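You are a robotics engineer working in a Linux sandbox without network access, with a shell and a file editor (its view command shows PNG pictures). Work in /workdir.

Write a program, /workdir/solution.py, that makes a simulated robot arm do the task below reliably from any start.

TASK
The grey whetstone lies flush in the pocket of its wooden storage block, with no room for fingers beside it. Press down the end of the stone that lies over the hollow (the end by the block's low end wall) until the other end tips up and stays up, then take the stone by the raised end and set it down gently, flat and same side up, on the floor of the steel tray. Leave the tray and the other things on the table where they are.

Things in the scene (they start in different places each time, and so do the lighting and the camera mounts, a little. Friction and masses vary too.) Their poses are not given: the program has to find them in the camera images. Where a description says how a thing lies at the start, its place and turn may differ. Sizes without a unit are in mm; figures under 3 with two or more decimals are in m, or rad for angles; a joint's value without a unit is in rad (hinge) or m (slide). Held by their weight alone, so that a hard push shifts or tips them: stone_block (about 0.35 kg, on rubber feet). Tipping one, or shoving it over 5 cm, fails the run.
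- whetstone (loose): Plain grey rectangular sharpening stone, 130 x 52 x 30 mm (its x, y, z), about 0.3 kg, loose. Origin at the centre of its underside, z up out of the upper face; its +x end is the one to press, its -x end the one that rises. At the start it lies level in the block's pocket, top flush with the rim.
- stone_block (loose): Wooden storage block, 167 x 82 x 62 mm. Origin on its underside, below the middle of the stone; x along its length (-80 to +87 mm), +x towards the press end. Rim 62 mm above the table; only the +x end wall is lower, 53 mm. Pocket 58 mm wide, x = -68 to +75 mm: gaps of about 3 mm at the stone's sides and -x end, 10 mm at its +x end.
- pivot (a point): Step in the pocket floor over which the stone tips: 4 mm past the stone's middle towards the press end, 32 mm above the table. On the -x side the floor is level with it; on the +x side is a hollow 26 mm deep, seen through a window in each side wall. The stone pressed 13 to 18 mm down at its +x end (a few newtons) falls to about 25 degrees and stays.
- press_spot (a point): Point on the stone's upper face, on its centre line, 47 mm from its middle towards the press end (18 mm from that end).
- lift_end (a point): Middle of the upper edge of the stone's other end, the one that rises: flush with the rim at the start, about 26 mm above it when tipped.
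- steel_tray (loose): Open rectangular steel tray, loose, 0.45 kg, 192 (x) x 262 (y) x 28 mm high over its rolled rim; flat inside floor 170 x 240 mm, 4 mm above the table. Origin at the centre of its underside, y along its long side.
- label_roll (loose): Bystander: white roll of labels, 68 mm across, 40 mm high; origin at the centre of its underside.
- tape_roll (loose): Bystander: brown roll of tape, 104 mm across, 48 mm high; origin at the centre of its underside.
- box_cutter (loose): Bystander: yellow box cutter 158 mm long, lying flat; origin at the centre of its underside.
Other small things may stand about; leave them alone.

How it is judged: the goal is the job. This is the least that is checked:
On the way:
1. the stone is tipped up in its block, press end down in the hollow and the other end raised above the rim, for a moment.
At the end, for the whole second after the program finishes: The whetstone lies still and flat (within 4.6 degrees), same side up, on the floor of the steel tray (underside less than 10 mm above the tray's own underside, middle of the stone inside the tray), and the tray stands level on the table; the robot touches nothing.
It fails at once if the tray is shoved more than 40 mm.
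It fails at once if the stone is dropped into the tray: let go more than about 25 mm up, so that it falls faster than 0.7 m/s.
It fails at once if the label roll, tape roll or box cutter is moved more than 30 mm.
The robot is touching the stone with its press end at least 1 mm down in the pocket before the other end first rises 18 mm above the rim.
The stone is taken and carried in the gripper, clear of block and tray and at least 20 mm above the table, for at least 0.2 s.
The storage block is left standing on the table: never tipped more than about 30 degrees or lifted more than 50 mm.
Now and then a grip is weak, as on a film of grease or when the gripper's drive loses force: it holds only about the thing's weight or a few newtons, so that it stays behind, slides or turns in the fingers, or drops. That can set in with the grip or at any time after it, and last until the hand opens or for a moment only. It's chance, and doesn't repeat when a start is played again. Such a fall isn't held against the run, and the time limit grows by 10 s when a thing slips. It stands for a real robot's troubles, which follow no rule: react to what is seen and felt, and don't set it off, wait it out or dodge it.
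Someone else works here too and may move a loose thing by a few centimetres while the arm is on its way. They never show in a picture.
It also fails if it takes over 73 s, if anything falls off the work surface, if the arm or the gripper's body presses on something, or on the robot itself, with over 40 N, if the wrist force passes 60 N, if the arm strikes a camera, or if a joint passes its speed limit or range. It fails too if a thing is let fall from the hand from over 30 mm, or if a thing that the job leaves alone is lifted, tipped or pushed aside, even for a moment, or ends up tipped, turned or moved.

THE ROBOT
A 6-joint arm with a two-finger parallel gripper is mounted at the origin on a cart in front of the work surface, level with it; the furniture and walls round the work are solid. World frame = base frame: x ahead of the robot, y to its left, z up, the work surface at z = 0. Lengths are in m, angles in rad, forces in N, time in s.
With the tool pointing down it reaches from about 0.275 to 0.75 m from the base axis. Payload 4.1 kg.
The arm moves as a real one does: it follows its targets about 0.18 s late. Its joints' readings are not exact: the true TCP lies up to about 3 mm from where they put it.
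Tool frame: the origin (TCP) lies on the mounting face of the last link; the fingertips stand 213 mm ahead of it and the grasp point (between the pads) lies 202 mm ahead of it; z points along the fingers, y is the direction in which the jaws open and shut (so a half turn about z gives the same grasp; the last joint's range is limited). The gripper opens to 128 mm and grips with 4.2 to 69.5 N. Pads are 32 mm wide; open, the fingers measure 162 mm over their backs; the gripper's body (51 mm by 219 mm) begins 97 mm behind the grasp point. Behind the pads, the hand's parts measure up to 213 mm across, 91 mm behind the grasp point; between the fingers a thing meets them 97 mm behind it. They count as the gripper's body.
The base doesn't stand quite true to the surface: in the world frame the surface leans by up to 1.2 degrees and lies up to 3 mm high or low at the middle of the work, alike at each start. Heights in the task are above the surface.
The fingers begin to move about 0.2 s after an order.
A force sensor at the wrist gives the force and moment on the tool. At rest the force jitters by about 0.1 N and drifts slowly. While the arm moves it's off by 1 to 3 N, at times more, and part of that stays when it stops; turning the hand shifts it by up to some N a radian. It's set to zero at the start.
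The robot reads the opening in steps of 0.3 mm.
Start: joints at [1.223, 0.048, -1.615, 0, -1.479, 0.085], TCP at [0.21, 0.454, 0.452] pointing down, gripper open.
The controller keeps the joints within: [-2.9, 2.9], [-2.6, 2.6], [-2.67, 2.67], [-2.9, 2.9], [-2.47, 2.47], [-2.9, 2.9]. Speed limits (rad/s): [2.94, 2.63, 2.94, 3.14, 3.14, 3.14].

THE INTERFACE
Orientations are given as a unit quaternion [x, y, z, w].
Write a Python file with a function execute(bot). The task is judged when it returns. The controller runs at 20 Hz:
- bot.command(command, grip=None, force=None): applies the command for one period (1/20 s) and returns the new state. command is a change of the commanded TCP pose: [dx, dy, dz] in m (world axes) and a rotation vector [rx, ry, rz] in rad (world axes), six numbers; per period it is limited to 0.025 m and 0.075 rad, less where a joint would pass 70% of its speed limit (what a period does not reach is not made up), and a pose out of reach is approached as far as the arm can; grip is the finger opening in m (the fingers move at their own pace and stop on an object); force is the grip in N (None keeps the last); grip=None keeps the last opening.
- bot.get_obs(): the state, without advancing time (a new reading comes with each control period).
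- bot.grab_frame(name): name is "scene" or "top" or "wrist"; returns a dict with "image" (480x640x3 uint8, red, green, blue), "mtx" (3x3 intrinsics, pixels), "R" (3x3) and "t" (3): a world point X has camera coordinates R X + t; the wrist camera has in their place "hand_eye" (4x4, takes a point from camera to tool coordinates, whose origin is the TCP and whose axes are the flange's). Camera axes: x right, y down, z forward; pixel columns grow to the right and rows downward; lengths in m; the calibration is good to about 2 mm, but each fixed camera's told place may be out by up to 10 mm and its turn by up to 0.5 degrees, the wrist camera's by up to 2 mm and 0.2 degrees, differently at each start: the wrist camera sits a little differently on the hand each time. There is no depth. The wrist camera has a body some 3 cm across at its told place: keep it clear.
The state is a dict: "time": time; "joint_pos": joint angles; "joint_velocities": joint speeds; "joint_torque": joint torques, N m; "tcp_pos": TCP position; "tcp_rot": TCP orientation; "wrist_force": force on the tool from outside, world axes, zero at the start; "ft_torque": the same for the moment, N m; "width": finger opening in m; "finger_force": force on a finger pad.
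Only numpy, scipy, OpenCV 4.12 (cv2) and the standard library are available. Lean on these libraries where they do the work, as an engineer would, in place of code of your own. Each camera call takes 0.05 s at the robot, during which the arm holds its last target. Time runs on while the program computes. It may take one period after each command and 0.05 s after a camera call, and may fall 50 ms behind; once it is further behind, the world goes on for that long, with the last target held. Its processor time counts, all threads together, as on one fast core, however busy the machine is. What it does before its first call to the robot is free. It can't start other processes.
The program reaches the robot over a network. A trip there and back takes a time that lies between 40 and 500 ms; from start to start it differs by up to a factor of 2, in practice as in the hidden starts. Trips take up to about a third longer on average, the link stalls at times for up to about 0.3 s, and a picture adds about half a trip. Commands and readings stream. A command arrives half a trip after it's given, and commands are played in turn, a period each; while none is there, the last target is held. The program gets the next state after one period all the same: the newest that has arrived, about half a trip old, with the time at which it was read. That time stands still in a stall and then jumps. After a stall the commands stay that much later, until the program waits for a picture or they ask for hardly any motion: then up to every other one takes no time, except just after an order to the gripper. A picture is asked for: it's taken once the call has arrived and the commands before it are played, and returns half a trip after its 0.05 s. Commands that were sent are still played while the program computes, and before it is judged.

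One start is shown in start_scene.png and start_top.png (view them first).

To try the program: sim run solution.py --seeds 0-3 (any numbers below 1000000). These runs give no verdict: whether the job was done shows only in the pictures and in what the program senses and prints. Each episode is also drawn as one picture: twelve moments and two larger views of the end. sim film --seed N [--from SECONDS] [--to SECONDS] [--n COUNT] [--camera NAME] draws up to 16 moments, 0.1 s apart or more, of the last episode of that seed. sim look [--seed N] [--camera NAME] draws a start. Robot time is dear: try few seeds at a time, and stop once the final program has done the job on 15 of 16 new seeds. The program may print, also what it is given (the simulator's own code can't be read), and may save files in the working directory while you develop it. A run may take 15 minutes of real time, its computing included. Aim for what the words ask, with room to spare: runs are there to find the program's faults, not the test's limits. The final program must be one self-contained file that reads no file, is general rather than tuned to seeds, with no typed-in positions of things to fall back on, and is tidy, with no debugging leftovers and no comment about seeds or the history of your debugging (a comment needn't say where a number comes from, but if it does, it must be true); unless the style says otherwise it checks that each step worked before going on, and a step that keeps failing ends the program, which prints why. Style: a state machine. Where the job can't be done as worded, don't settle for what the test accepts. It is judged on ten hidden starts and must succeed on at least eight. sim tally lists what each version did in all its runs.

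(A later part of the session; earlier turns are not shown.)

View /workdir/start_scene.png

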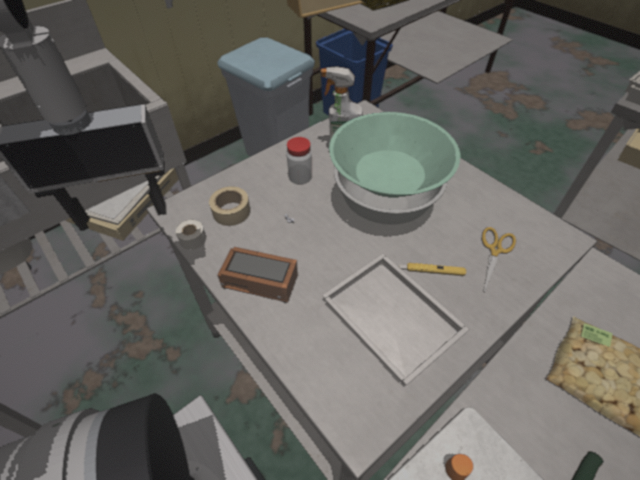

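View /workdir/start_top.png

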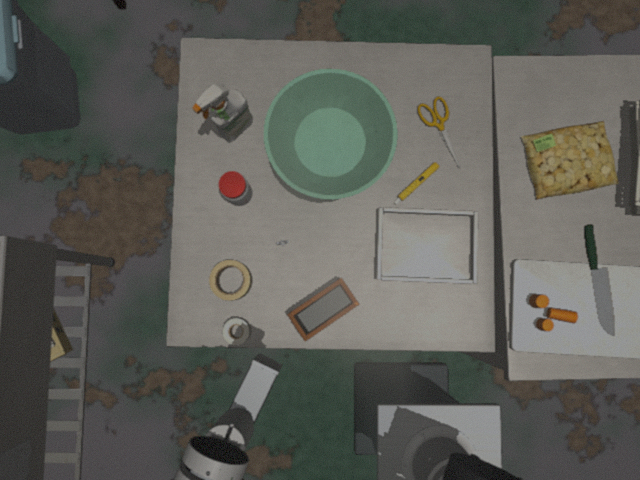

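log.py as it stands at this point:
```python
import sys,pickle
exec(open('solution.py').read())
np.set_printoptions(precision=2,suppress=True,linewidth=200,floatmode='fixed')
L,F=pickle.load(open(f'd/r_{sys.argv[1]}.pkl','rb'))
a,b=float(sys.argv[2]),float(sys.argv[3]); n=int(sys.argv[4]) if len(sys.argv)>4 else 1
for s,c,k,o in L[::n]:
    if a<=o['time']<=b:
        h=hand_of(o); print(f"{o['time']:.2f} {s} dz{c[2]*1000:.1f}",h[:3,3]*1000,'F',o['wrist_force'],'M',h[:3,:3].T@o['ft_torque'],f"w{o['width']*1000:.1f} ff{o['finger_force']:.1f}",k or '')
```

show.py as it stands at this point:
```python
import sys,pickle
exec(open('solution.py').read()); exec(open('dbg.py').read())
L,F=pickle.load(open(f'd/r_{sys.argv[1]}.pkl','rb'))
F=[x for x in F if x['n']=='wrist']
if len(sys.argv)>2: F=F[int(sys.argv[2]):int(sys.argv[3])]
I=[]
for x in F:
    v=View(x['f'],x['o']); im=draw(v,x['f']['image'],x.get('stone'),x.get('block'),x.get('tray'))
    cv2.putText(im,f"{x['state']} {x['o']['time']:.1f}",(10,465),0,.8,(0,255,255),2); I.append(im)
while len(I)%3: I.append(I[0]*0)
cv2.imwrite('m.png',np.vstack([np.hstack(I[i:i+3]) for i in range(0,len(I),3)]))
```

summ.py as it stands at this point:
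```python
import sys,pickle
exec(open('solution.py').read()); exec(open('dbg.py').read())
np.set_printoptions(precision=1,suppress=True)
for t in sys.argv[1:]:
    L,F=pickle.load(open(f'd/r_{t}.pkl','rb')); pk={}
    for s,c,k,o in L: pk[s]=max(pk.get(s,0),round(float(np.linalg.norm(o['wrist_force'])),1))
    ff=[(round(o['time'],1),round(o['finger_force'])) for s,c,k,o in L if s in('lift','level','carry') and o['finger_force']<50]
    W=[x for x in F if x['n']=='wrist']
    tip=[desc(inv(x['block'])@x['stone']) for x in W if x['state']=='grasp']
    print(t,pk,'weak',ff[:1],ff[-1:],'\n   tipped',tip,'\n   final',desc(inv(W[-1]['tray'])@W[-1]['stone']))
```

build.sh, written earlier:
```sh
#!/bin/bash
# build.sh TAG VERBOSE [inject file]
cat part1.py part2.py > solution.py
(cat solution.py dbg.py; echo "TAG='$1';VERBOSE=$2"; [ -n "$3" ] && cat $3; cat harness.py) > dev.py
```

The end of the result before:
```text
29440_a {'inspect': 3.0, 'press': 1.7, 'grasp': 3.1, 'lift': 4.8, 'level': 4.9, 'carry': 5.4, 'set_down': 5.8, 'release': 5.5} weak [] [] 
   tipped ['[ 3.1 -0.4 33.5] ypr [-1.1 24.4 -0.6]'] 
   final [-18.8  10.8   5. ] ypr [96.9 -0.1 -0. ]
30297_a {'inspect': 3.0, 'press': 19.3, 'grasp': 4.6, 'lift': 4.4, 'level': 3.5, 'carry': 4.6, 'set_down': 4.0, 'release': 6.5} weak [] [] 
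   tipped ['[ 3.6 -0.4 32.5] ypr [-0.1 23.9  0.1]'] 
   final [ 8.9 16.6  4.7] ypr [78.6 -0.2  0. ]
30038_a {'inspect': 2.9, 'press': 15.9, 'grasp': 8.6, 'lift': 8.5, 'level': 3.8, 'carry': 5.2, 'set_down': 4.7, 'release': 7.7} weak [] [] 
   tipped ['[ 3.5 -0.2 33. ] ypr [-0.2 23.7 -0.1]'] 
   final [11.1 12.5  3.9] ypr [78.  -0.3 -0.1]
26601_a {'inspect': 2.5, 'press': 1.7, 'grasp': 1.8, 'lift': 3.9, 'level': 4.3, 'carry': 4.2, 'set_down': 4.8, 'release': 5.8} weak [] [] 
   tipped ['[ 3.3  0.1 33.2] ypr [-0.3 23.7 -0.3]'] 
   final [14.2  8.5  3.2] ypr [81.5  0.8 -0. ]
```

```bash
cd /workdir; python3 log.py 30297_a 9.6 11.4 2; python3 log.py 30038_a 10.2 11.6 2; python3 log.py 30038_a 17.6 20 2
cat > inj.py <<'E'
def inject(r,job):
    state,delay,dur,kind=INJ
    S=dict(t0=None,on=False,over=False,last=(0.0,60))
    def hook(k):
        t=r.L[-1][3]['time'] if r.L else 0
        if S['over']: return k
        if S['t0'] is None and r.state==state: S['t0']=t
        if S['t0'] is not None and not S['on'] and t>=S['t0']+delay:
            S['on']=t; print(f'{t:5.1f} INJECT',INJ)
            return dict(grip=0.0,force=4.2) if kind=='weak' else dict(grip=0.06,force=30)
        if S['on']:
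            if k.get('grip',0)>0.01: S['over']=True; return k
            if t>S['on']+dur: S['over']=True; return dict(grip=0.0,force=60)
            return {}
        return k
    r.hook=hook
E
cat > inj.sh <<'E'
#!/bin/bash
# inj.sh tag seed "INJ tuple" verbose
(echo "INJ=$3"; cat inj.py) > inj_tmp.py; ./build.sh $1 ${4:-0} inj_tmp.py; sim run dev.py --seeds $2
E
chmod +x inj.sh; ./inj.sh wl 7 "('lift',0,99,'weak')"; ./inj.sh wc 8 "('carry',1.3,99,'weak')"
```

```text
9.67 press dz0.0 [436.44 278.21  57.93] F [0.98 0.53 0.47] M [ 0.03 -0.39  0.00] w0.6 ff0.0 
9.76 press dz0.0 [436.03 278.47  57.02] F [ 0.53  0.23 -0.11] M [ 0.02 -0.41  0.02] w0.6 ff0.0 
9.88 press dz0.0 [435.76 278.79  56.34] F [0.47 0.41 0.07] M [ 0.02 -0.40  0.01] w0.6 ff0.0 
9.97 press dz-0.6 [435.70 278.93  56.17] F [0.83 0.13 0.13] M [ 0.03 -0.41  0.02] w0.6 ff0.0 
10.08 press dz-0.6 [435.73 278.99  56.17] F [ 0.57  0.63 -0.10] M [ 0.03 -0.41  0.00] w0.6 ff0.0 
10.16 press dz-0.0 [435.78 279.09  56.15] F [0.65 0.44 0.01] M [ 0.03 -0.40  0.01] w0.6 ff0.0 
10.28 press dz-0.2 [435.69 279.45  55.42] F [0.47 0.37 0.16] M [ 0.02 -0.40  0.01] w0.6 ff0.0 
10.37 press dz-0.3 [435.41 279.50  54.55] F [ 0.33  0.52 -0.18] M [ 0.02 -0.40  0.02] w0.6 ff0.0 
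10.43 press dz-0.2 [435.20 279.47  53.96] F [-0.14  0.47  0.02] M [ 0.01 -0.40  0.01] w0.6 ff0.0 
10.57 press dz0.0 [435.17 279.46  53.66] F [-0.12  0.06  1.87] M [-0.12 -0.25  0.02] w0.6 ff0.6 
10.67 press dz0.0 [435.20 279.57  53.54] F [-0.57 -1.03  3.84] M [-0.39  0.06  0.01] w0.6 ff1.5 
10.78 press dz0.0 [435.24 279.53  53.22] F [-3.14 -1.18 13.91] M [-0.92  0.64  0.02] w0.6 ff6.5 
10.86 press dz0.0 [435.27 279.52  53.10] F [-4.12 -1.12 18.61] M [-1.19  0.96  0.02] w0.6 ff8.8 
10.97 press dz1.3 [435.27 279.53  53.10] F [-4.03 -1.54 18.23] M [-1.26  0.95  0.03] w0.6 ff8.5 
11.07 press dz5.7 [435.29 279.59  53.31] F [-3.00 -1.15  8.78] M [-0.97  0.21  0.02] w0.6 ff4.0 
11.17 press dz7.4 [435.30 279.65  53.41] F [-2.09 -1.44  5.72] M [-0.73  0.09  0.03] w0.6 ff2.5 
11.26 press dz5.7 [434.94 279.53  53.73] F [ 0.43  0.93 -0.19] M [ 0.06 -0.43  0.01] w0.6 ff0.0 
11.36 press dz1.3 [432.49 279.27  58.13] F [-0.45  0.18 -1.30] M [-0.01 -0.43  0.00] w0.6 ff0.0 
10.24 press dz0.0 [500.74 230.34  56.08] F [ 0.59 -0.31 -0.28] M [-0.02 -0.34  0.03] w0.6 ff0.0 
10.35 press dz-0.6 [500.67 230.55  55.90] F [ 0.63 -0.13 -0.03] M [ 0.00 -0.33  0.04] w0.6 ff0.0 
10.46 press dz-0.6 [500.53 230.54  55.73] F [ 0.62 -0.28 -0.19] M [ 0.01 -0.36  0.04] w0.6 ff0.0 
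10.53 press dz-0.0 [500.52 230.52  55.70] F [ 0.60 -0.31 -0.08] M [ 0.01 -0.37  0.03] w0.6 ff0.0 
10.65 press dz-0.0 [500.58 230.62  55.62] F [ 0.63 -0.05 -0.21] M [-0.00 -0.35  0.03] w0.6 ff0.0 
10.75 press dz-0.2 [500.45 230.81  54.99] F [ 0.81 -0.18  0.17] M [ 0.01 -0.35  0.03] w0.6 ff0.0 
10.86 press dz-0.6 [499.89 230.76  53.73] F [0.47 0.09 0.06] M [ 0.02 -0.40  0.02] w0.6 ff0.0 
10.96 press dz-0.3 [499.70 230.67  53.19] F [ 0.15 -0.33  2.68] M [-0.07 -0.23  0.03] w0.6 ff1.1 
11.06 press dz0.0 [499.73 230.71  53.19] F [-0.04 -1.15  2.66] M [-0.21 -0.21  0.03] w0.6 ff1.1 
11.11 press dz0.0 [499.75 230.76  53.18] F [-0.48 -1.41  2.79] M [-0.38 -0.21  0.03] w0.6 ff1.2 
11.25 press dz1.3 [499.86 230.76  52.86] F [-4.24 -2.38 14.85] M [-1.04  0.23  0.06] w0.6 ff7.4 
11.35 press dz5.7 [499.86 230.76  52.84] F [-4.18 -2.48 14.54] M [-1.05  0.17  0.07] w0.6 ff7.2 
11.44 press dz7.4 [499.85 230.75  52.94] F [-3.56 -1.94 10.13] M [-0.89 -0.13  0.05] w0.6 ff5.2 
11.54 press dz5.7 [499.72 230.69  53.11] F [ 0.11 -0.69  3.25] M [-0.10 -0.15  0.01] w0.6 ff1.6 
17.60 grasp dz-0.6 [563.85 198.73  71.51] F [ 0.25 -0.35 -0.10] M [-0.02 -0.23  0.02] w70.1 ff0.0 
17.68 grasp dz-0.3 [563.77 198.56  70.66] F [ 0.04 -0.36 -0.69] M [-0.03 -0.25  0.01] w70.1 ff0.0 
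17.82 grasp dz-0.6 [563.71 198.43  69.96] F [ 0.13 -0.36 -0.24] M [-0.02 -0.23 -0.00] w70.1 ff0.0 
17.92 grasp dz-0.0 [563.92 198.52  69.99] F [ 0.63 -0.54 -0.20] M [-0.02 -0.24  0.03] w70.1 ff0.0 
18.02 grasp dz-0.1 [564.23 198.58  69.71] F [ 0.76 -0.30  0.02] M [-0.02 -0.21  0.02] w70.1 ff0.0 
18.09 grasp dz-0.2 [564.32 198.51  69.12] F [ 0.88 -0.68 -0.11] M [-0.06 -0.22  0.01] w70.1 ff0.0 
18.22 grasp dz0.0 [564.27 198.27  67.82] F [-0.25 -0.87 -0.03] M [-0.04 -0.26  0.01] w70.1 ff0.0 
18.29 grasp dz0.0 [564.20 198.17  67.37] F [ 0.03 -0.46  0.02] M [-0.02 -0.24  0.03] w70.1 ff0.0 
18.42 grasp dz0.0 [564.41 198.24  67.29] F [ 0.33 -0.40  0.32] M [-0.01 -0.25  0.02] w70.1 ff0.0 
18.52 grasp dz0.0 [564.63 198.30  67.18] F [ 0.46 -0.55  0.01] M [-0.01 -0.23  0.01] w70.1 ff0.0 
18.62 grasp dz0.0 [564.60 198.23  66.86] F [ 0.30 -0.21  0.41] M [-0.01 -0.24  0.01] w70.1 ff0.0 {'grip': 0.0, 'force': 60.0}
18.73 grasp dz0.0 [564.61 198.23  66.70] F [ 0.41 -0.23  0.60] M [ 0.03 -0.22  0.02] w70.1 ff0.2 
18.81 grasp dz0.0 [564.61 198.22  66.69] F [ 0.45 -0.14  0.63] M [ 0.02 -0.23  0.00] w70.1 ff0.2 
18.91 grasp dz0.0 [564.61 198.22  66.69] F [ 0.26 -0.15  0.76] M [ 0.02 -0.23  0.01] w70.1 ff0.2 
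19.00 grasp dz0.0 [564.62 198.13  66.70] F [-1.08 -2.27  2.93] M [-0.61 -0.19 -0.06] w65.3 ff1.7 
19.09 grasp dz0.0 [564.99 197.84  66.93] F [1.49 1.04 7.81] M [ 0.18  0.09 -0.12] w51.7 ff67.1 
19.22 grasp dz0.0 [565.05 197.90  66.94] F [-0.16  0.45  8.39] M [-0.11 -0.17 -0.18] w51.7 ff66.9 
19.32 grasp dz0.0 [565.06 197.89  66.94] F [-0.31  0.35  8.39] M [-0.11 -0.16 -0.16] w51.7 ff66.9 
19.42 grasp dz0.0 [565.05 197.90  66.94] F [-0.29  0.39  8.57] M [-0.14 -0.15 -0.17] w51.7 ff66.9 
19.52 lift dz1.5 [565.05 197.90  66.94] F [-0.24  0.32  8.37] M [-0.12 -0.16 -0.16] w51.7 ff66.9 
19.61 lift dz3.1 [565.05 197.90  66.94] F [-0.42  0.31  8.35] M [-0.13 -0.15 -0.18] w51.7 ff66.9 
19.72 lift dz3.9 [565.05 197.90  66.94] F [-0.23  0.32  8.43] M [-0.12 -0.16 -0.20] w51.7 ff66.9 
19.80 lift dz3.6 [565.09 197.93  67.03] F [0.49 1.65 3.61] M [ 0.22 -0.31 -0.07] w51.7 ff64.0 
19.87 lift dz2.4 [564.80 197.66  67.49] F [ 1.66 -0.38 -3.70] M [0.12 0.13 0.03] w51.7 ff60.0 
19.98 lift dz0.5 [564.27 196.45  71.09] F [ 0.30 -0.87 -4.01] M [-0.04 -0.25  0.01] w51.7 ff60.0 
seed 7: ran (52.38 s, 0.65 s of it while the program computed)
  peaks (forces smoothed over 0.04 s; joint_speed as a share of its limit): {'wrist_N': 15.39, 'joint_speed': 0.29}
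  printed:
      0.0 s  survey
      0.6 s  inspect
      4.4 s  press
     11.0 s  inspect
     13.3 s  grasp
     18.9 s  lift
     18.9 INJECT ('lift', 0, 99, 'weak')
     20.3 s  the stone has slipped in the fingers, and tilts 39 degrees
     20.6 s  put_back
     24.1 s  release
     25.4 s  inspect
     27.3 s  inspect
     28.5 s  grasp
     34.0 s  lift
     35.5 s  the stone has slipped in the fingers, and tilts 16 degrees
     35.5 s  level
     37.6 s  carry
     41.5 s  set_down
     47.0 s  release
     48.1 s  inspect
     50.9 s  done: the stone lies flat in the tray
     50.9 s  end
    saved 27362_wl
seed 7 drawn, picture: /workdir/pics/film_13_7.png
1 run
seed 8: ran (56.4 s, 2.19 s of it while the program computed)
  peaks (forces smoothed over 0.04 s; joint_speed as a share of its limit): {'wrist_N': 13.46, 'joint_speed': 0.21}
  printed:
      0.0 s  survey
      0.8 s  inspect
      4.4 s  press
     11.7 s  inspect
     13.8 s  grasp
     19.9 s  lift
     21.4 s  level
     24.1 s  carry
     25.0 INJECT ('carry', 1.3, 99, 'weak')
     26.7 s  the stone has slipped in the fingers, and tilts 51 degrees
     26.7 s  carry
     31.4 s  set_down
     33.0 s  the stone has slipped in the fingers, and tilts 78 degrees
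     33.7 s  carry
     36.9 s  set_down
     44.7 s  release
     46.1 s  inspect
     47.7 s  search
     49.3 s  search
     50.8 s  search
     51.7 s  search
     53.0 s  search
    Stopped: the step 'search' keeps failing
     54.4 s  end
    saved 29406_wc
seed 8 drawn, picture: /workdir/pics/film_14_8.png
1 run
```

```bash
cd /workdir; python3 show.py 29406_wc 6 18; cp m.png m2.png; python3 show.py 27362_wl 4 13; sim film --seed 8 --from 24.5 --to 47 --n 16;  python3 log.py 29406_wc 24.8 26.5 2;  python3 log.py 29406_wc 38 46 4
```

View /workdir/m2.png

View /workdir/m.png

```text
picture: /workdir/pics/part_1_8.png
24.88 carry dz0.0 [514.29 272.29 106.03] F [ 0.40  0.78 -1.82] M [0.06 0.49 0.01] w51.7 ff60.0 
24.98 carry dz0.0 [513.51 261.53 106.28] F [ 0.72  1.48 -2.82] M [0.05 0.47 0.03] w51.7 ff60.0 
25.08 carry dz0.0 [512.28 247.83 106.33] F [ 1.00  1.23 -3.54] M [0.04 0.49 0.02] w51.7 ff60.0 {'grip': 0.0, 'force': 4.2}
25.17 carry dz0.0 [511.21 236.01 106.33] F [ 0.39  1.12 -3.40] M [0.05 0.47 0.02] w51.7 ff60.0 
25.27 carry dz-0.0 [509.63 219.24 106.38] F [ 1.18  2.59 -0.89] M [0.19 0.25 0.04] w52.0 ff4.2 
25.36 carry dz0.0 [508.23 205.50 106.45] F [ 0.34  0.35 -2.58] M [0.01 0.14 0.01] w52.0 ff4.2 
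25.48 carry dz0.0 [506.78 184.15 106.67] F [ 0.92  3.47 -0.94] M [0.26 0.34 0.02] w52.0 ff4.2 
25.58 carry dz0.0 [504.84 167.17 106.78] F [-0.67  0.70 -3.04] M [0.25 0.16 0.04] w52.3 ff4.2 
25.68 carry dz0.0 [503.98 163.09 107.44] F [ 0.04 -2.81 -1.95] M [-0.43  0.18  0.02] w52.3 ff4.2 
25.77 carry dz0.0 [506.44 175.41 108.30] F [-0.08 -1.30 -2.16] M [-0.31  0.27  0.00] w52.0 ff4.2 
25.88 carry dz0.0 [509.43 196.78 107.68] F [ 0.70  0.27 -0.42] M [-0.10  0.30  0.02] w52.0 ff4.2 
25.98 carry dz0.0 [510.53 215.10 105.31] F [1.01 2.29 0.32] M [ 0.10  0.34 -0.03] w52.0 ff4.2 
26.06 carry dz0.0 [509.94 219.46 103.95] F [0.96 1.54 0.51] M [ 0.08  0.36 -0.02] w52.0 ff4.2 
26.06 carry dz0.0 [509.94 219.46 103.95] F [0.96 1.54 0.51] M [ 0.08  0.36 -0.02] w52.0 ff4.2 
26.28 carry dz0.0 [509.00 218.89 106.35] F [ 0.21  0.32 -2.44] M [0.02 0.32 0.02] w52.0 ff4.2 
38.85 set_down dz-0.3 [505.28  38.05 162.70] F [-0.13  0.52 -2.85] M [ 0.01  0.33 -0.00] w52.0 ff4.2 
39.05 set_down dz-2.2 [505.13  38.02 162.57] F [-0.09  0.53 -2.71] M [ 0.01  0.32 -0.00] w52.0 ff4.2 
39.27 set_down dz-2.8 [505.41  38.08 161.98] F [-0.01  0.68 -2.47] M [0.00 0.32 0.02] w52.0 ff4.2 
39.49 set_down dz-1.8 [505.51  38.10 155.53] F [ 0.07  0.27 -3.27] M [0.00 0.32 0.01] w52.0 ff4.2 
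39.67 set_down dz0.0 [504.76  37.98 145.37] F [-0.26  0.24 -2.76] M [0.01 0.31 0.01] w52.0 ff4.2 
39.80 set_down dz0.0 [504.53  37.95 138.64] F [-0.79  0.47 -3.10] M [0.02 0.32 0.00] w52.0 ff4.2 
40.09 set_down dz-0.6 [505.09  38.06 133.85] F [ 0.30  0.23 -2.91] M [0.01 0.31 0.00] w52.0 ff4.2 
40.28 set_down dz-0.0 [505.28  38.10 133.77] F [ 0.25  0.28 -2.88] M [0.01 0.33 0.03] w52.0 ff4.2 
40.47 set_down dz-0.1 [505.35  38.10 133.15] F [ 0.29  0.47 -2.97] M [ 0.02  0.32 -0.00] w52.0 ff4.2 
40.68 set_down dz-0.5 [504.86  38.02 131.25] F [ 0.10  0.34 -2.69] M [0.01 0.31 0.00] w52.0 ff4.2 
40.87 set_down dz-0.0 [505.14  38.07 131.03] F [ 0.15  0.23 -2.82] M [0.01 0.33 0.01] w52.0 ff4.2 
41.08 set_down dz-0.5 [505.14  38.08 129.60] F [-0.45  0.59 -2.66] M [-0.00  0.32  0.02] w52.0 ff4.2 
41.27 set_down dz-0.5 [504.88  38.03 128.42] F [-0.35  0.45 -3.03] M [0.01 0.32 0.01] w52.0 ff4.2 
41.48 set_down dz-0.1 [505.25  38.10 127.98] F [ 0.10  0.54 -2.91] M [-0.00  0.33 -0.00] w52.0 ff4.2 
41.64 set_down dz-0.5 [505.04  38.07 126.59] F [-0.45  0.69 -2.99] M [0.00 0.33 0.02] w52.0 ff4.2 
41.85 set_down dz-0.1 [505.01  38.06 125.60] F [-0.09  0.61 -2.91] M [0.00 0.32 0.01] w52.0 ff4.2 
42.06 set_down dz-0.6 [505.09  38.08 124.43] F [-0.37  0.74 -3.20] M [ 0.04  0.32 -0.01] w52.0 ff4.2 
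42.27 set_down dz-0.1 [505.03  37.99 123.54] F [-0.26  0.29 -2.76] M [-0.01  0.31  0.01] w52.0 ff4.2 
42.48 set_down dz2.4 [505.39  37.95 123.06] F [ 0.17 -0.44  5.50] M [ 0.03  0.08 -0.01] w52.0 ff4.2 
42.66 set_down dz0.0 [505.93  37.71 122.45] F [ 0.64 -0.30  8.15] M [-0.17  0.08  0.02] w52.0 ff4.2 
42.77 set_down dz0.0 [505.91  37.71 122.17] F [ 0.67 -0.19  8.51] M [-0.15  0.05  0.02] w52.0 ff4.2 
43.08 set_down dz-0.0 [505.11  37.60 122.52] F [ 0.31  0.48 -2.13] M [-0.00  0.35  0.00] w52.0 ff4.2 
43.28 set_down dz0.0 [505.03  37.84 122.72] F [ 0.24  0.27 -2.96] M [0.01 0.33 0.00] w52.0 ff4.2 
43.48 set_down dz-0.0 [508.25  38.73 123.83] F [-0.27  0.07 -3.24] M [0.00 0.29 0.01] w52.0 ff4.2 
43.69 set_down dz-0.0 [513.07  40.23 122.52] F [-0.11  0.61 -3.05] M [-0.00  0.35  0.01] w52.0 ff4.2 
43.88 set_down dz0.0 [513.41  40.48 122.99] F [-0.41  0.12 -2.48] M [0.00 0.25 0.01] w52.0 ff4.2 
44.05 set_down dz-0.2 [517.83  41.79 123.67] F [-0.07  1.01 -2.77] M [0.02 0.29 0.01] w52.0 ff4.2 
44.27 set_down dz-0.0 [520.81  42.72 122.37] F [-0.25  0.66 -2.61] M [-0.02  0.30  0.01] w52.0 ff4.2 
44.42 set_down dz-0.1 [522.97  43.37 122.76] F [-0.19  1.17 -3.16] M [-0.00  0.31  0.01] w52.0 ff4.2 
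44.68 set_down dz-0.2 [528.58  44.99 121.96] F [1.00 0.28 6.60] M [-0.04  0.06  0.01] w52.0 ff4.2 
44.82 release dz0.0 [529.13  45.19 122.02] F [-0.07  0.26  2.27] M [-0.00  0.07 -0.02] w52.0 ff4.2 
45.08 release dz0.0 [533.04  46.34 121.43] F [ 0.83  0.56 16.14] M [ 0.06 -0.32 -0.04] w51.7 ff30.0 
45.26 release dz0.0 [528.83  45.59 121.91] F [-0.63 -0.22  0.07] M [0.01 0.19 0.01] w61.7 ff0.0 
45.48 release dz0.0 [528.57  45.42 121.75] F [-0.16  0.20  0.02] M [-0.00  0.23  0.01] w70.1 ff0.0 
45.67 release dz3.7 [528.68  45.13 121.73] F [-0.31  0.45 -0.20] M [-0.00  0.23  0.00] w70.1 ff0.0 
45.84 release dz5.4 [528.63  45.03 121.82] F [-0.48  0.26 -0.04] M [ 0.01  0.22 -0.00] w70.1 ff0.0
```

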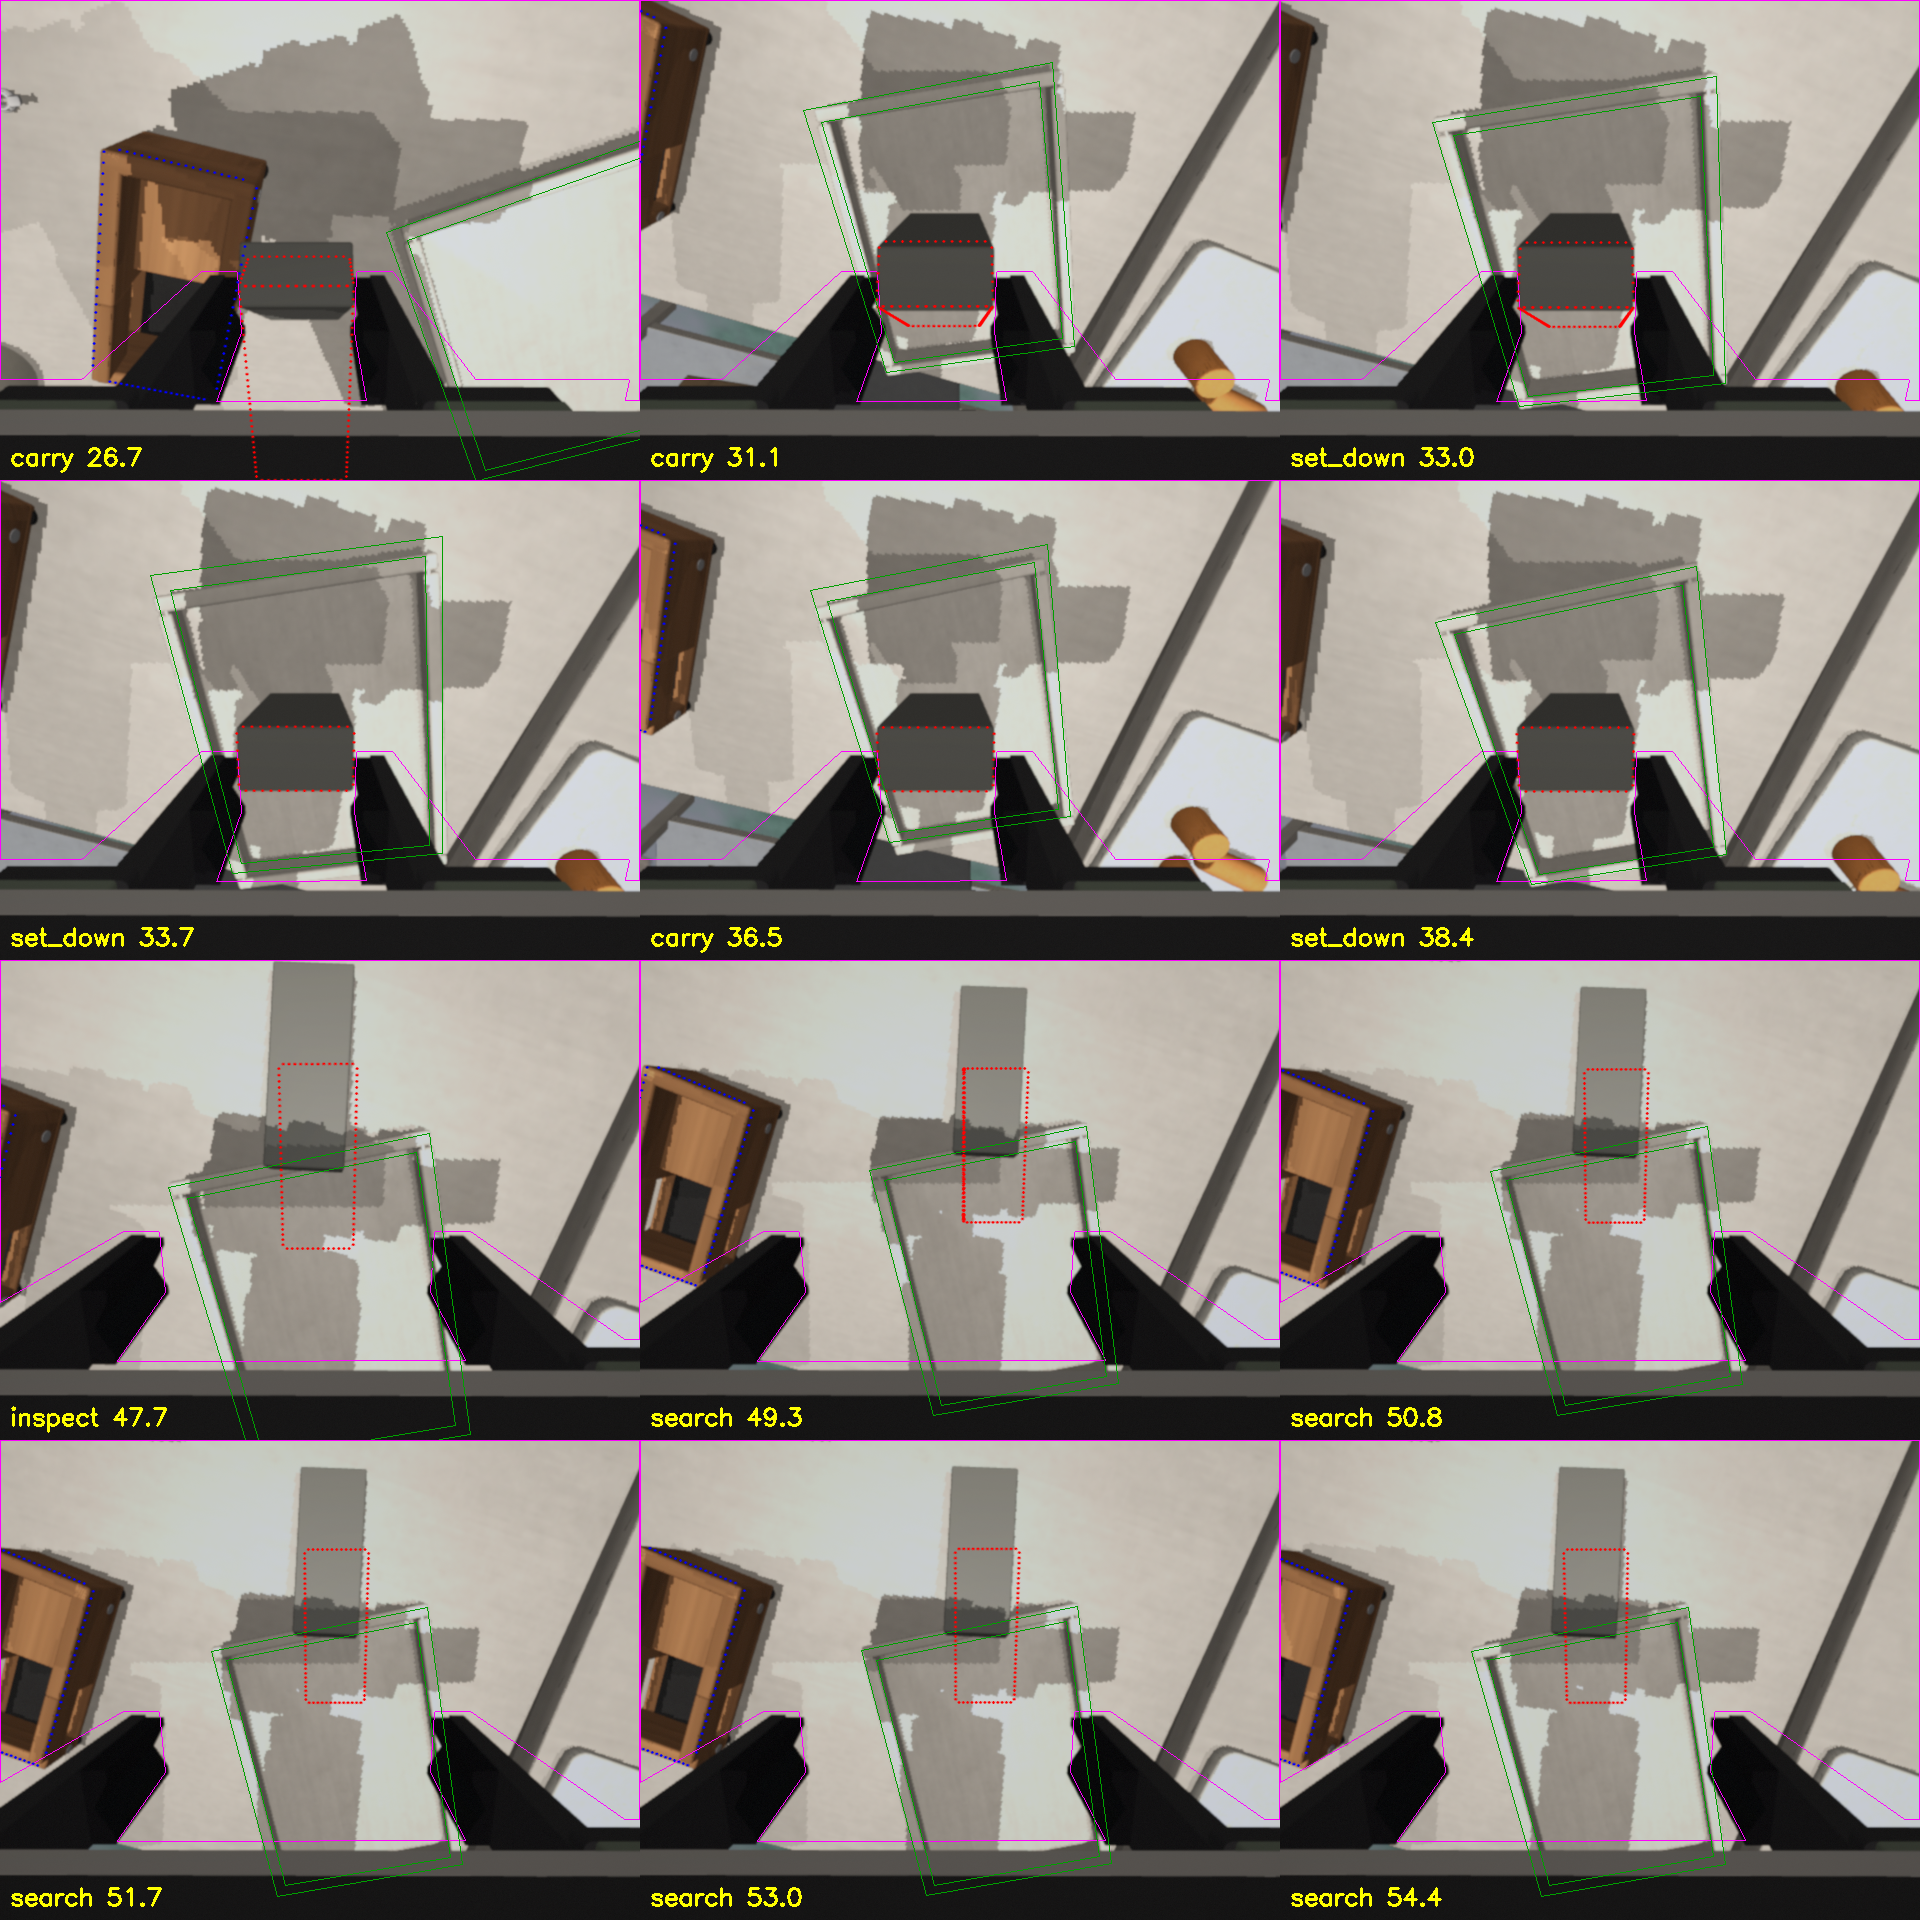

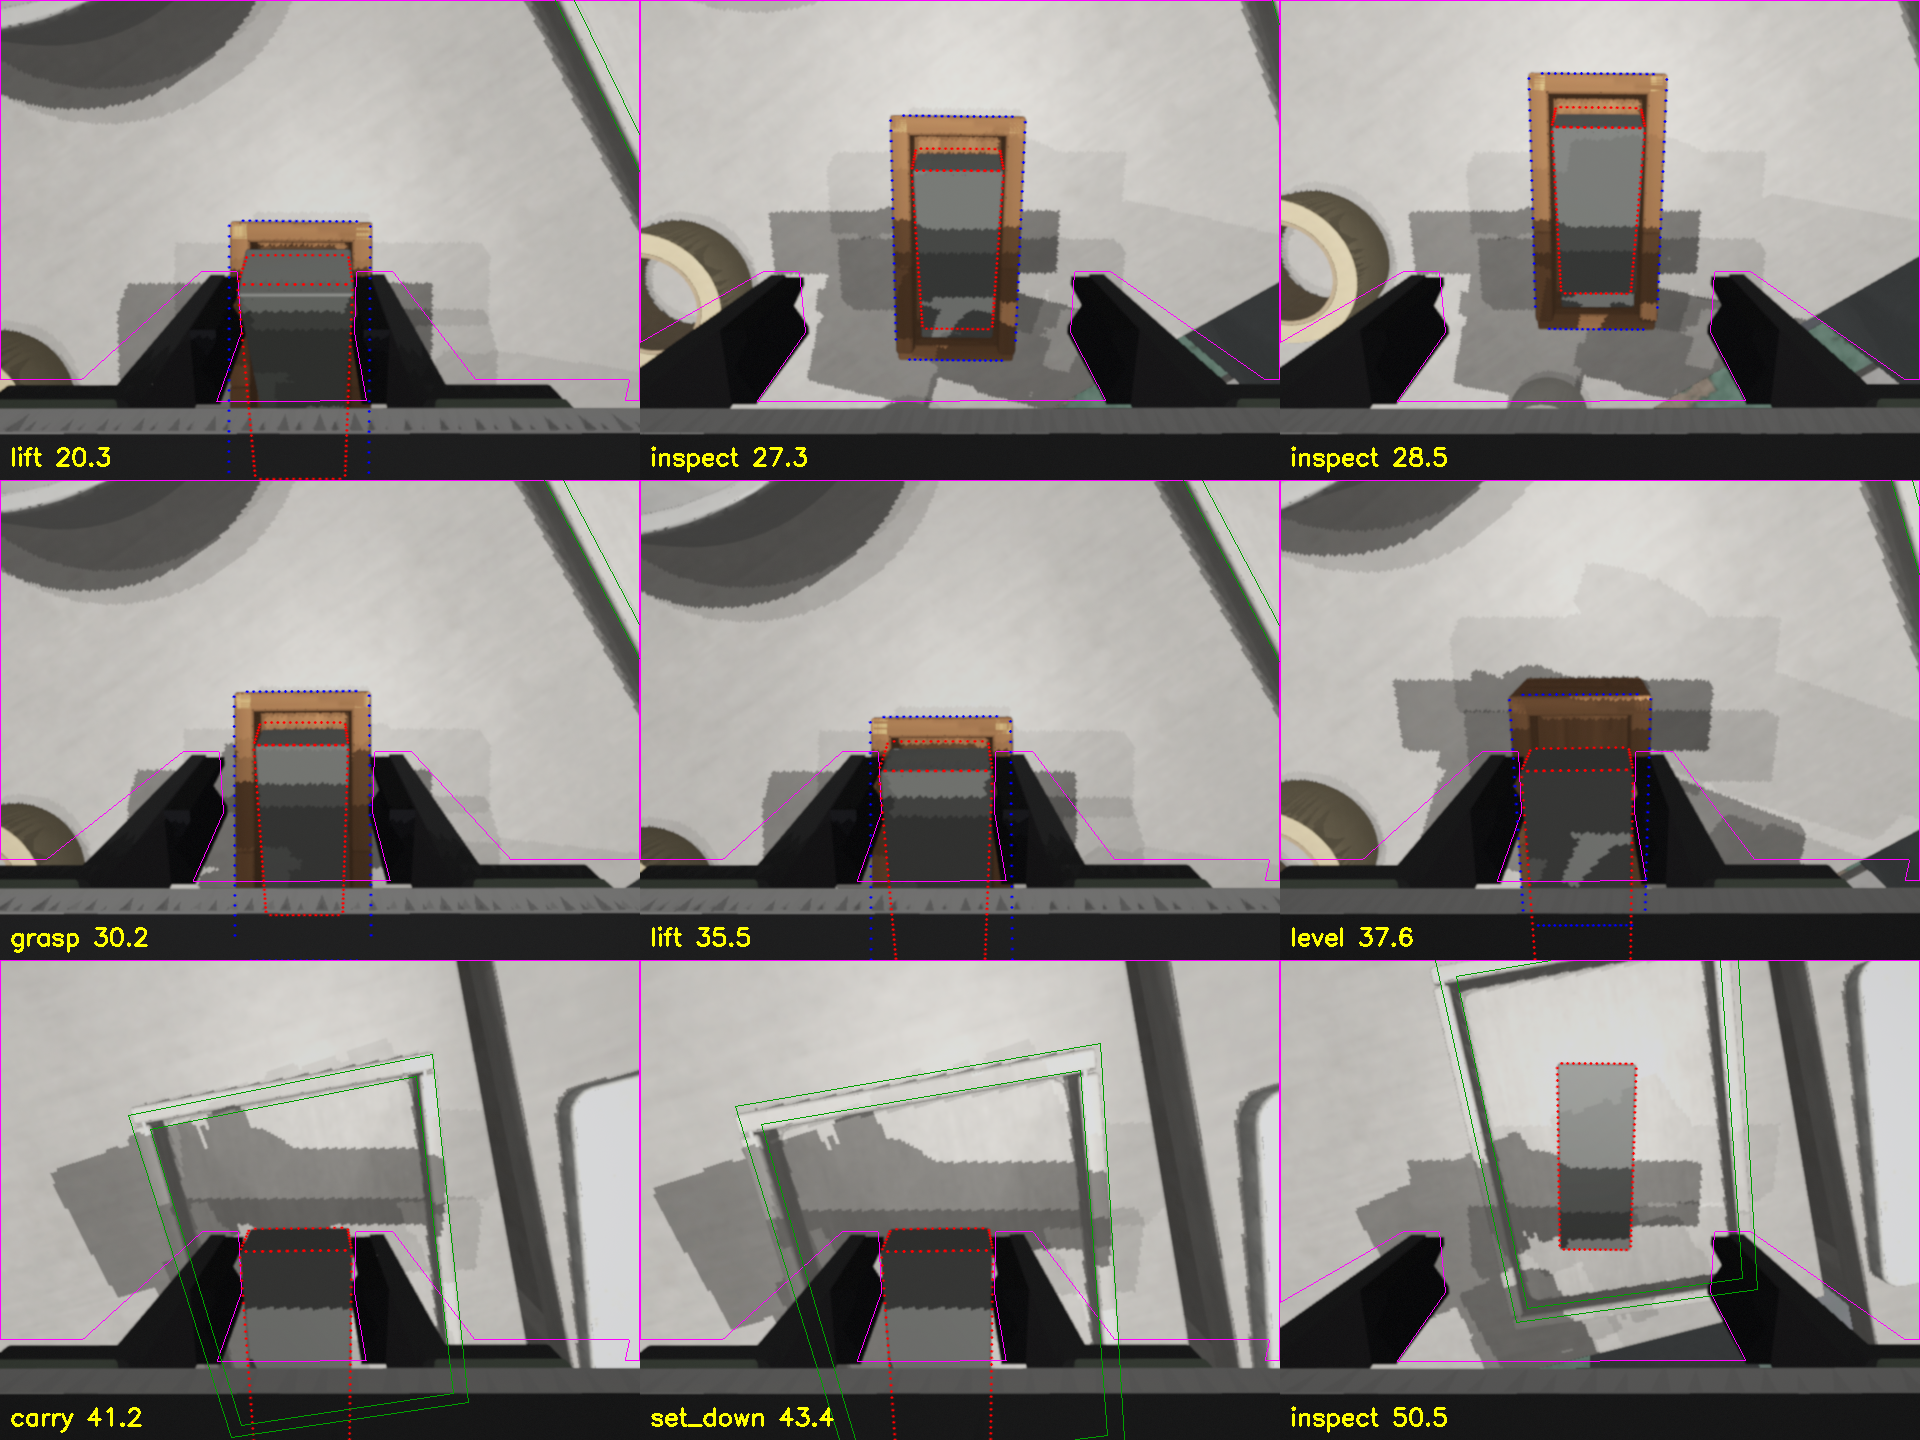

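View /workdir/pics/part_1_8.png

```bash
cd /workdir; python3 log.py 27362_wl 20.3 25.4 3; python3 summ.py 27362_wl; cp d/r_29406_wc.pkl d/wc.pkl
```

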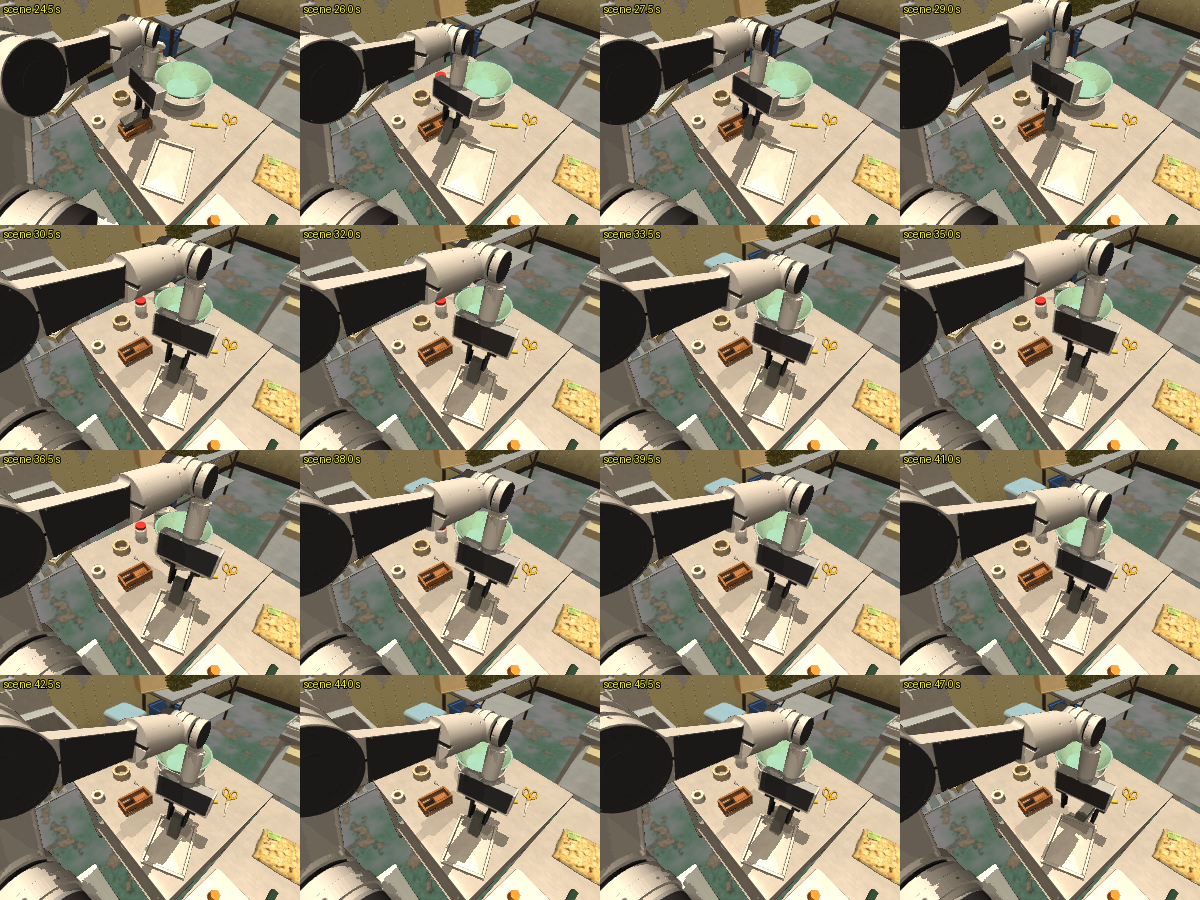

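```text
20.52 lift dz0.1 [504.91 317.00  99.45] F [-0.30  0.25 -1.70] M [ 0.05 -0.42  0.02] w52.0 ff4.2 
20.68 put_back dz0.0 [504.91 317.00  99.48] F [-0.28  0.11 -2.00] M [ 0.05 -0.44  0.03] w52.0 ff4.2 
20.82 put_back dz0.0 [503.63 317.96  99.39] F [ 0.18 -0.02 -1.69] M [ 0.01 -0.33  0.00] w52.0 ff4.2 
20.97 put_back dz0.0 [500.55 320.01  99.45] F [-0.59  0.04 -1.95] M [ 0.01 -0.37 -0.00] w52.0 ff4.2 
21.11 put_back dz-0.6 [500.05 320.48  99.85] F [-0.55 -0.03 -1.97] M [ 0.01 -0.37  0.00] w52.0 ff4.2 
21.27 put_back dz0.0 [500.05 320.47  99.85] F [-0.63 -0.53 -2.19] M [-0.04 -0.35  0.00] w52.0 ff4.2 
21.38 put_back dz0.0 [500.04 320.45  99.83] F [-0.39 -0.32 -1.95] M [-0.02 -0.32  0.00] w52.0 ff4.2 
21.57 put_back dz2.2 [500.35 320.53  98.74] F [ 0.55 -0.97  1.12] M [-0.00  0.00  0.00] w52.0 ff4.2 
21.72 put_back dz0.0 [500.19 320.43  97.69] F [ 0.74 -0.81  0.80] M [ 0.06 -0.03  0.02] w52.0 ff4.2 
21.88 put_back dz0.0 [500.15 320.41  97.43] F [ 0.69 -0.66  0.83] M [ 0.06 -0.07  0.01] w52.0 ff4.2 
22.02 put_back dz0.0 [499.87 320.03  97.75] F [-0.30 -0.01 -2.02] M [ 0.02 -0.36  0.01] w52.0 ff4.2 
22.12 put_back dz-1.3 [499.91 320.03  98.09] F [ 0.05 -0.45 -2.48] M [ 0.00 -0.34 -0.00] w52.0 ff4.2 
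22.32 put_back dz-0.3 [500.22 320.32  98.92] F [-0.23 -0.15 -2.24] M [-0.01 -0.34  0.00] w52.0 ff4.2 
22.46 put_back dz0.0 [500.59 320.27  98.96] F [-0.78 -0.67 -2.05] M [-0.07 -0.41 -0.01] w52.0 ff4.2 
22.62 put_back dz-1.4 [504.01 318.46  95.91] F [ 0.74 -0.71  0.88] M [-0.00 -0.11  0.01] w52.0 ff4.2 
22.77 put_back dz-0.6 [505.00 317.05  93.31] F [-0.35  0.41 -0.72] M [ 0.04 -0.53  0.03] w52.0 ff4.2 
22.91 put_back dz-0.0 [505.38 317.08  93.14] F [-1.77  0.49 -0.76] M [-0.17 -0.71 -0.01] w52.0 ff4.2 
23.06 put_back dz-0.9 [507.94 316.19  91.31] F [-1.41  0.12 -0.27] M [-0.06 -0.52  0.00] w52.0 ff4.2 
23.20 put_back dz-1.2 [509.75 314.39  88.28] F [-0.21  0.89 -0.25] M [ 0.09 -0.49  0.02] w52.0 ff4.2 
23.37 put_back dz-0.2 [510.29 313.82  87.19] F [-1.43  0.07 -0.48] M [-0.13 -0.59 -0.00] w52.0 ff4.2 
23.52 put_back dz-0.6 [511.80 312.99  85.66] F [-1.21 -0.12 -0.53] M [-0.14 -0.51 -0.02] w52.0 ff4.2 
23.68 put_back dz-1.1 [513.80 311.66  82.65] F [ 0.11 -0.16  0.53] M [ 0.07 -0.43  0.02] w52.0 ff4.2 
23.78 put_back dz-0.4 [514.37 310.91  80.99] F [-0.07  0.10 -0.16] M [ 0.08 -0.42  0.03] w52.0 ff4.2 
23.96 put_back dz-0.5 [515.54 310.29  79.55] F [-1.30 -0.36 -0.44] M [-0.20 -0.49 -0.03] w52.0 ff4.2 
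24.12 put_back dz5.7 [517.40 309.19  76.73] F [-3.62  0.77  7.00] M [-0.23 -0.66 -0.01] w52.0 ff4.2 
24.27 release dz0.0 [518.40 308.53  74.88] F [-3.86  0.77  7.24] M [-0.44 -0.74 -0.02] w52.0 ff4.2 
24.43 release dz0.0 [518.95 308.14  73.92] F [-5.54  1.65 11.80] M [-0.32 -0.94  0.03] w52.0 ff30.0 
24.54 release dz0.0 [517.95 308.21  75.15] F [-0.54 -0.93 -2.63] M [-0.04 -0.29  0.02] w52.0 ff30.0 
24.72 release dz0.0 [517.25 308.85  77.23] F [-0.52 -0.69  0.25] M [-0.01 -0.26  0.02] w68.4 ff0.0 
24.87 release dz0.0 [517.09 309.07  77.54] F [-0.24 -0.45  0.14] M [-0.01 -0.27  0.01] w70.1 ff0.0 
25.02 release dz3.6 [517.06 309.29  77.68] F [-0.12 -0.62  0.39] M [ 0.00 -0.26  0.01] w70.1 ff0.0 
25.18 release dz5.6 [516.94 309.42  77.68] F [-0.37 -0.62  0.27] M [ 0.00 -0.24  0.01] w70.1 ff0.0 
25.27 release dz3.6 [516.59 309.30  77.88] F [-0.38 -0.42  0.06] M [ 0.01 -0.26  0.01] w70.1 ff0.0 
27362_wl {'inspect': 2.4, 'press': 1.6, 'grasp': 1.5, 'lift': 3.7, 'put_back': 7.9, 'release': 18.0, 'level': 3.2, 'carry': 3.7, 'set_down': 3.8} weak [(19.2, 4)] [(20.6, 4)] 
   tipped ['[ 3.2  0.9 33.3] ypr [ 0.3 24.2  0.1]', '[-2.6 -0.1 30.3] ypr [-0.6 25.7 -0.6]'] 
   final [13.7 11.4  5.7] ypr [80.9 -0.1  0.1]
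```

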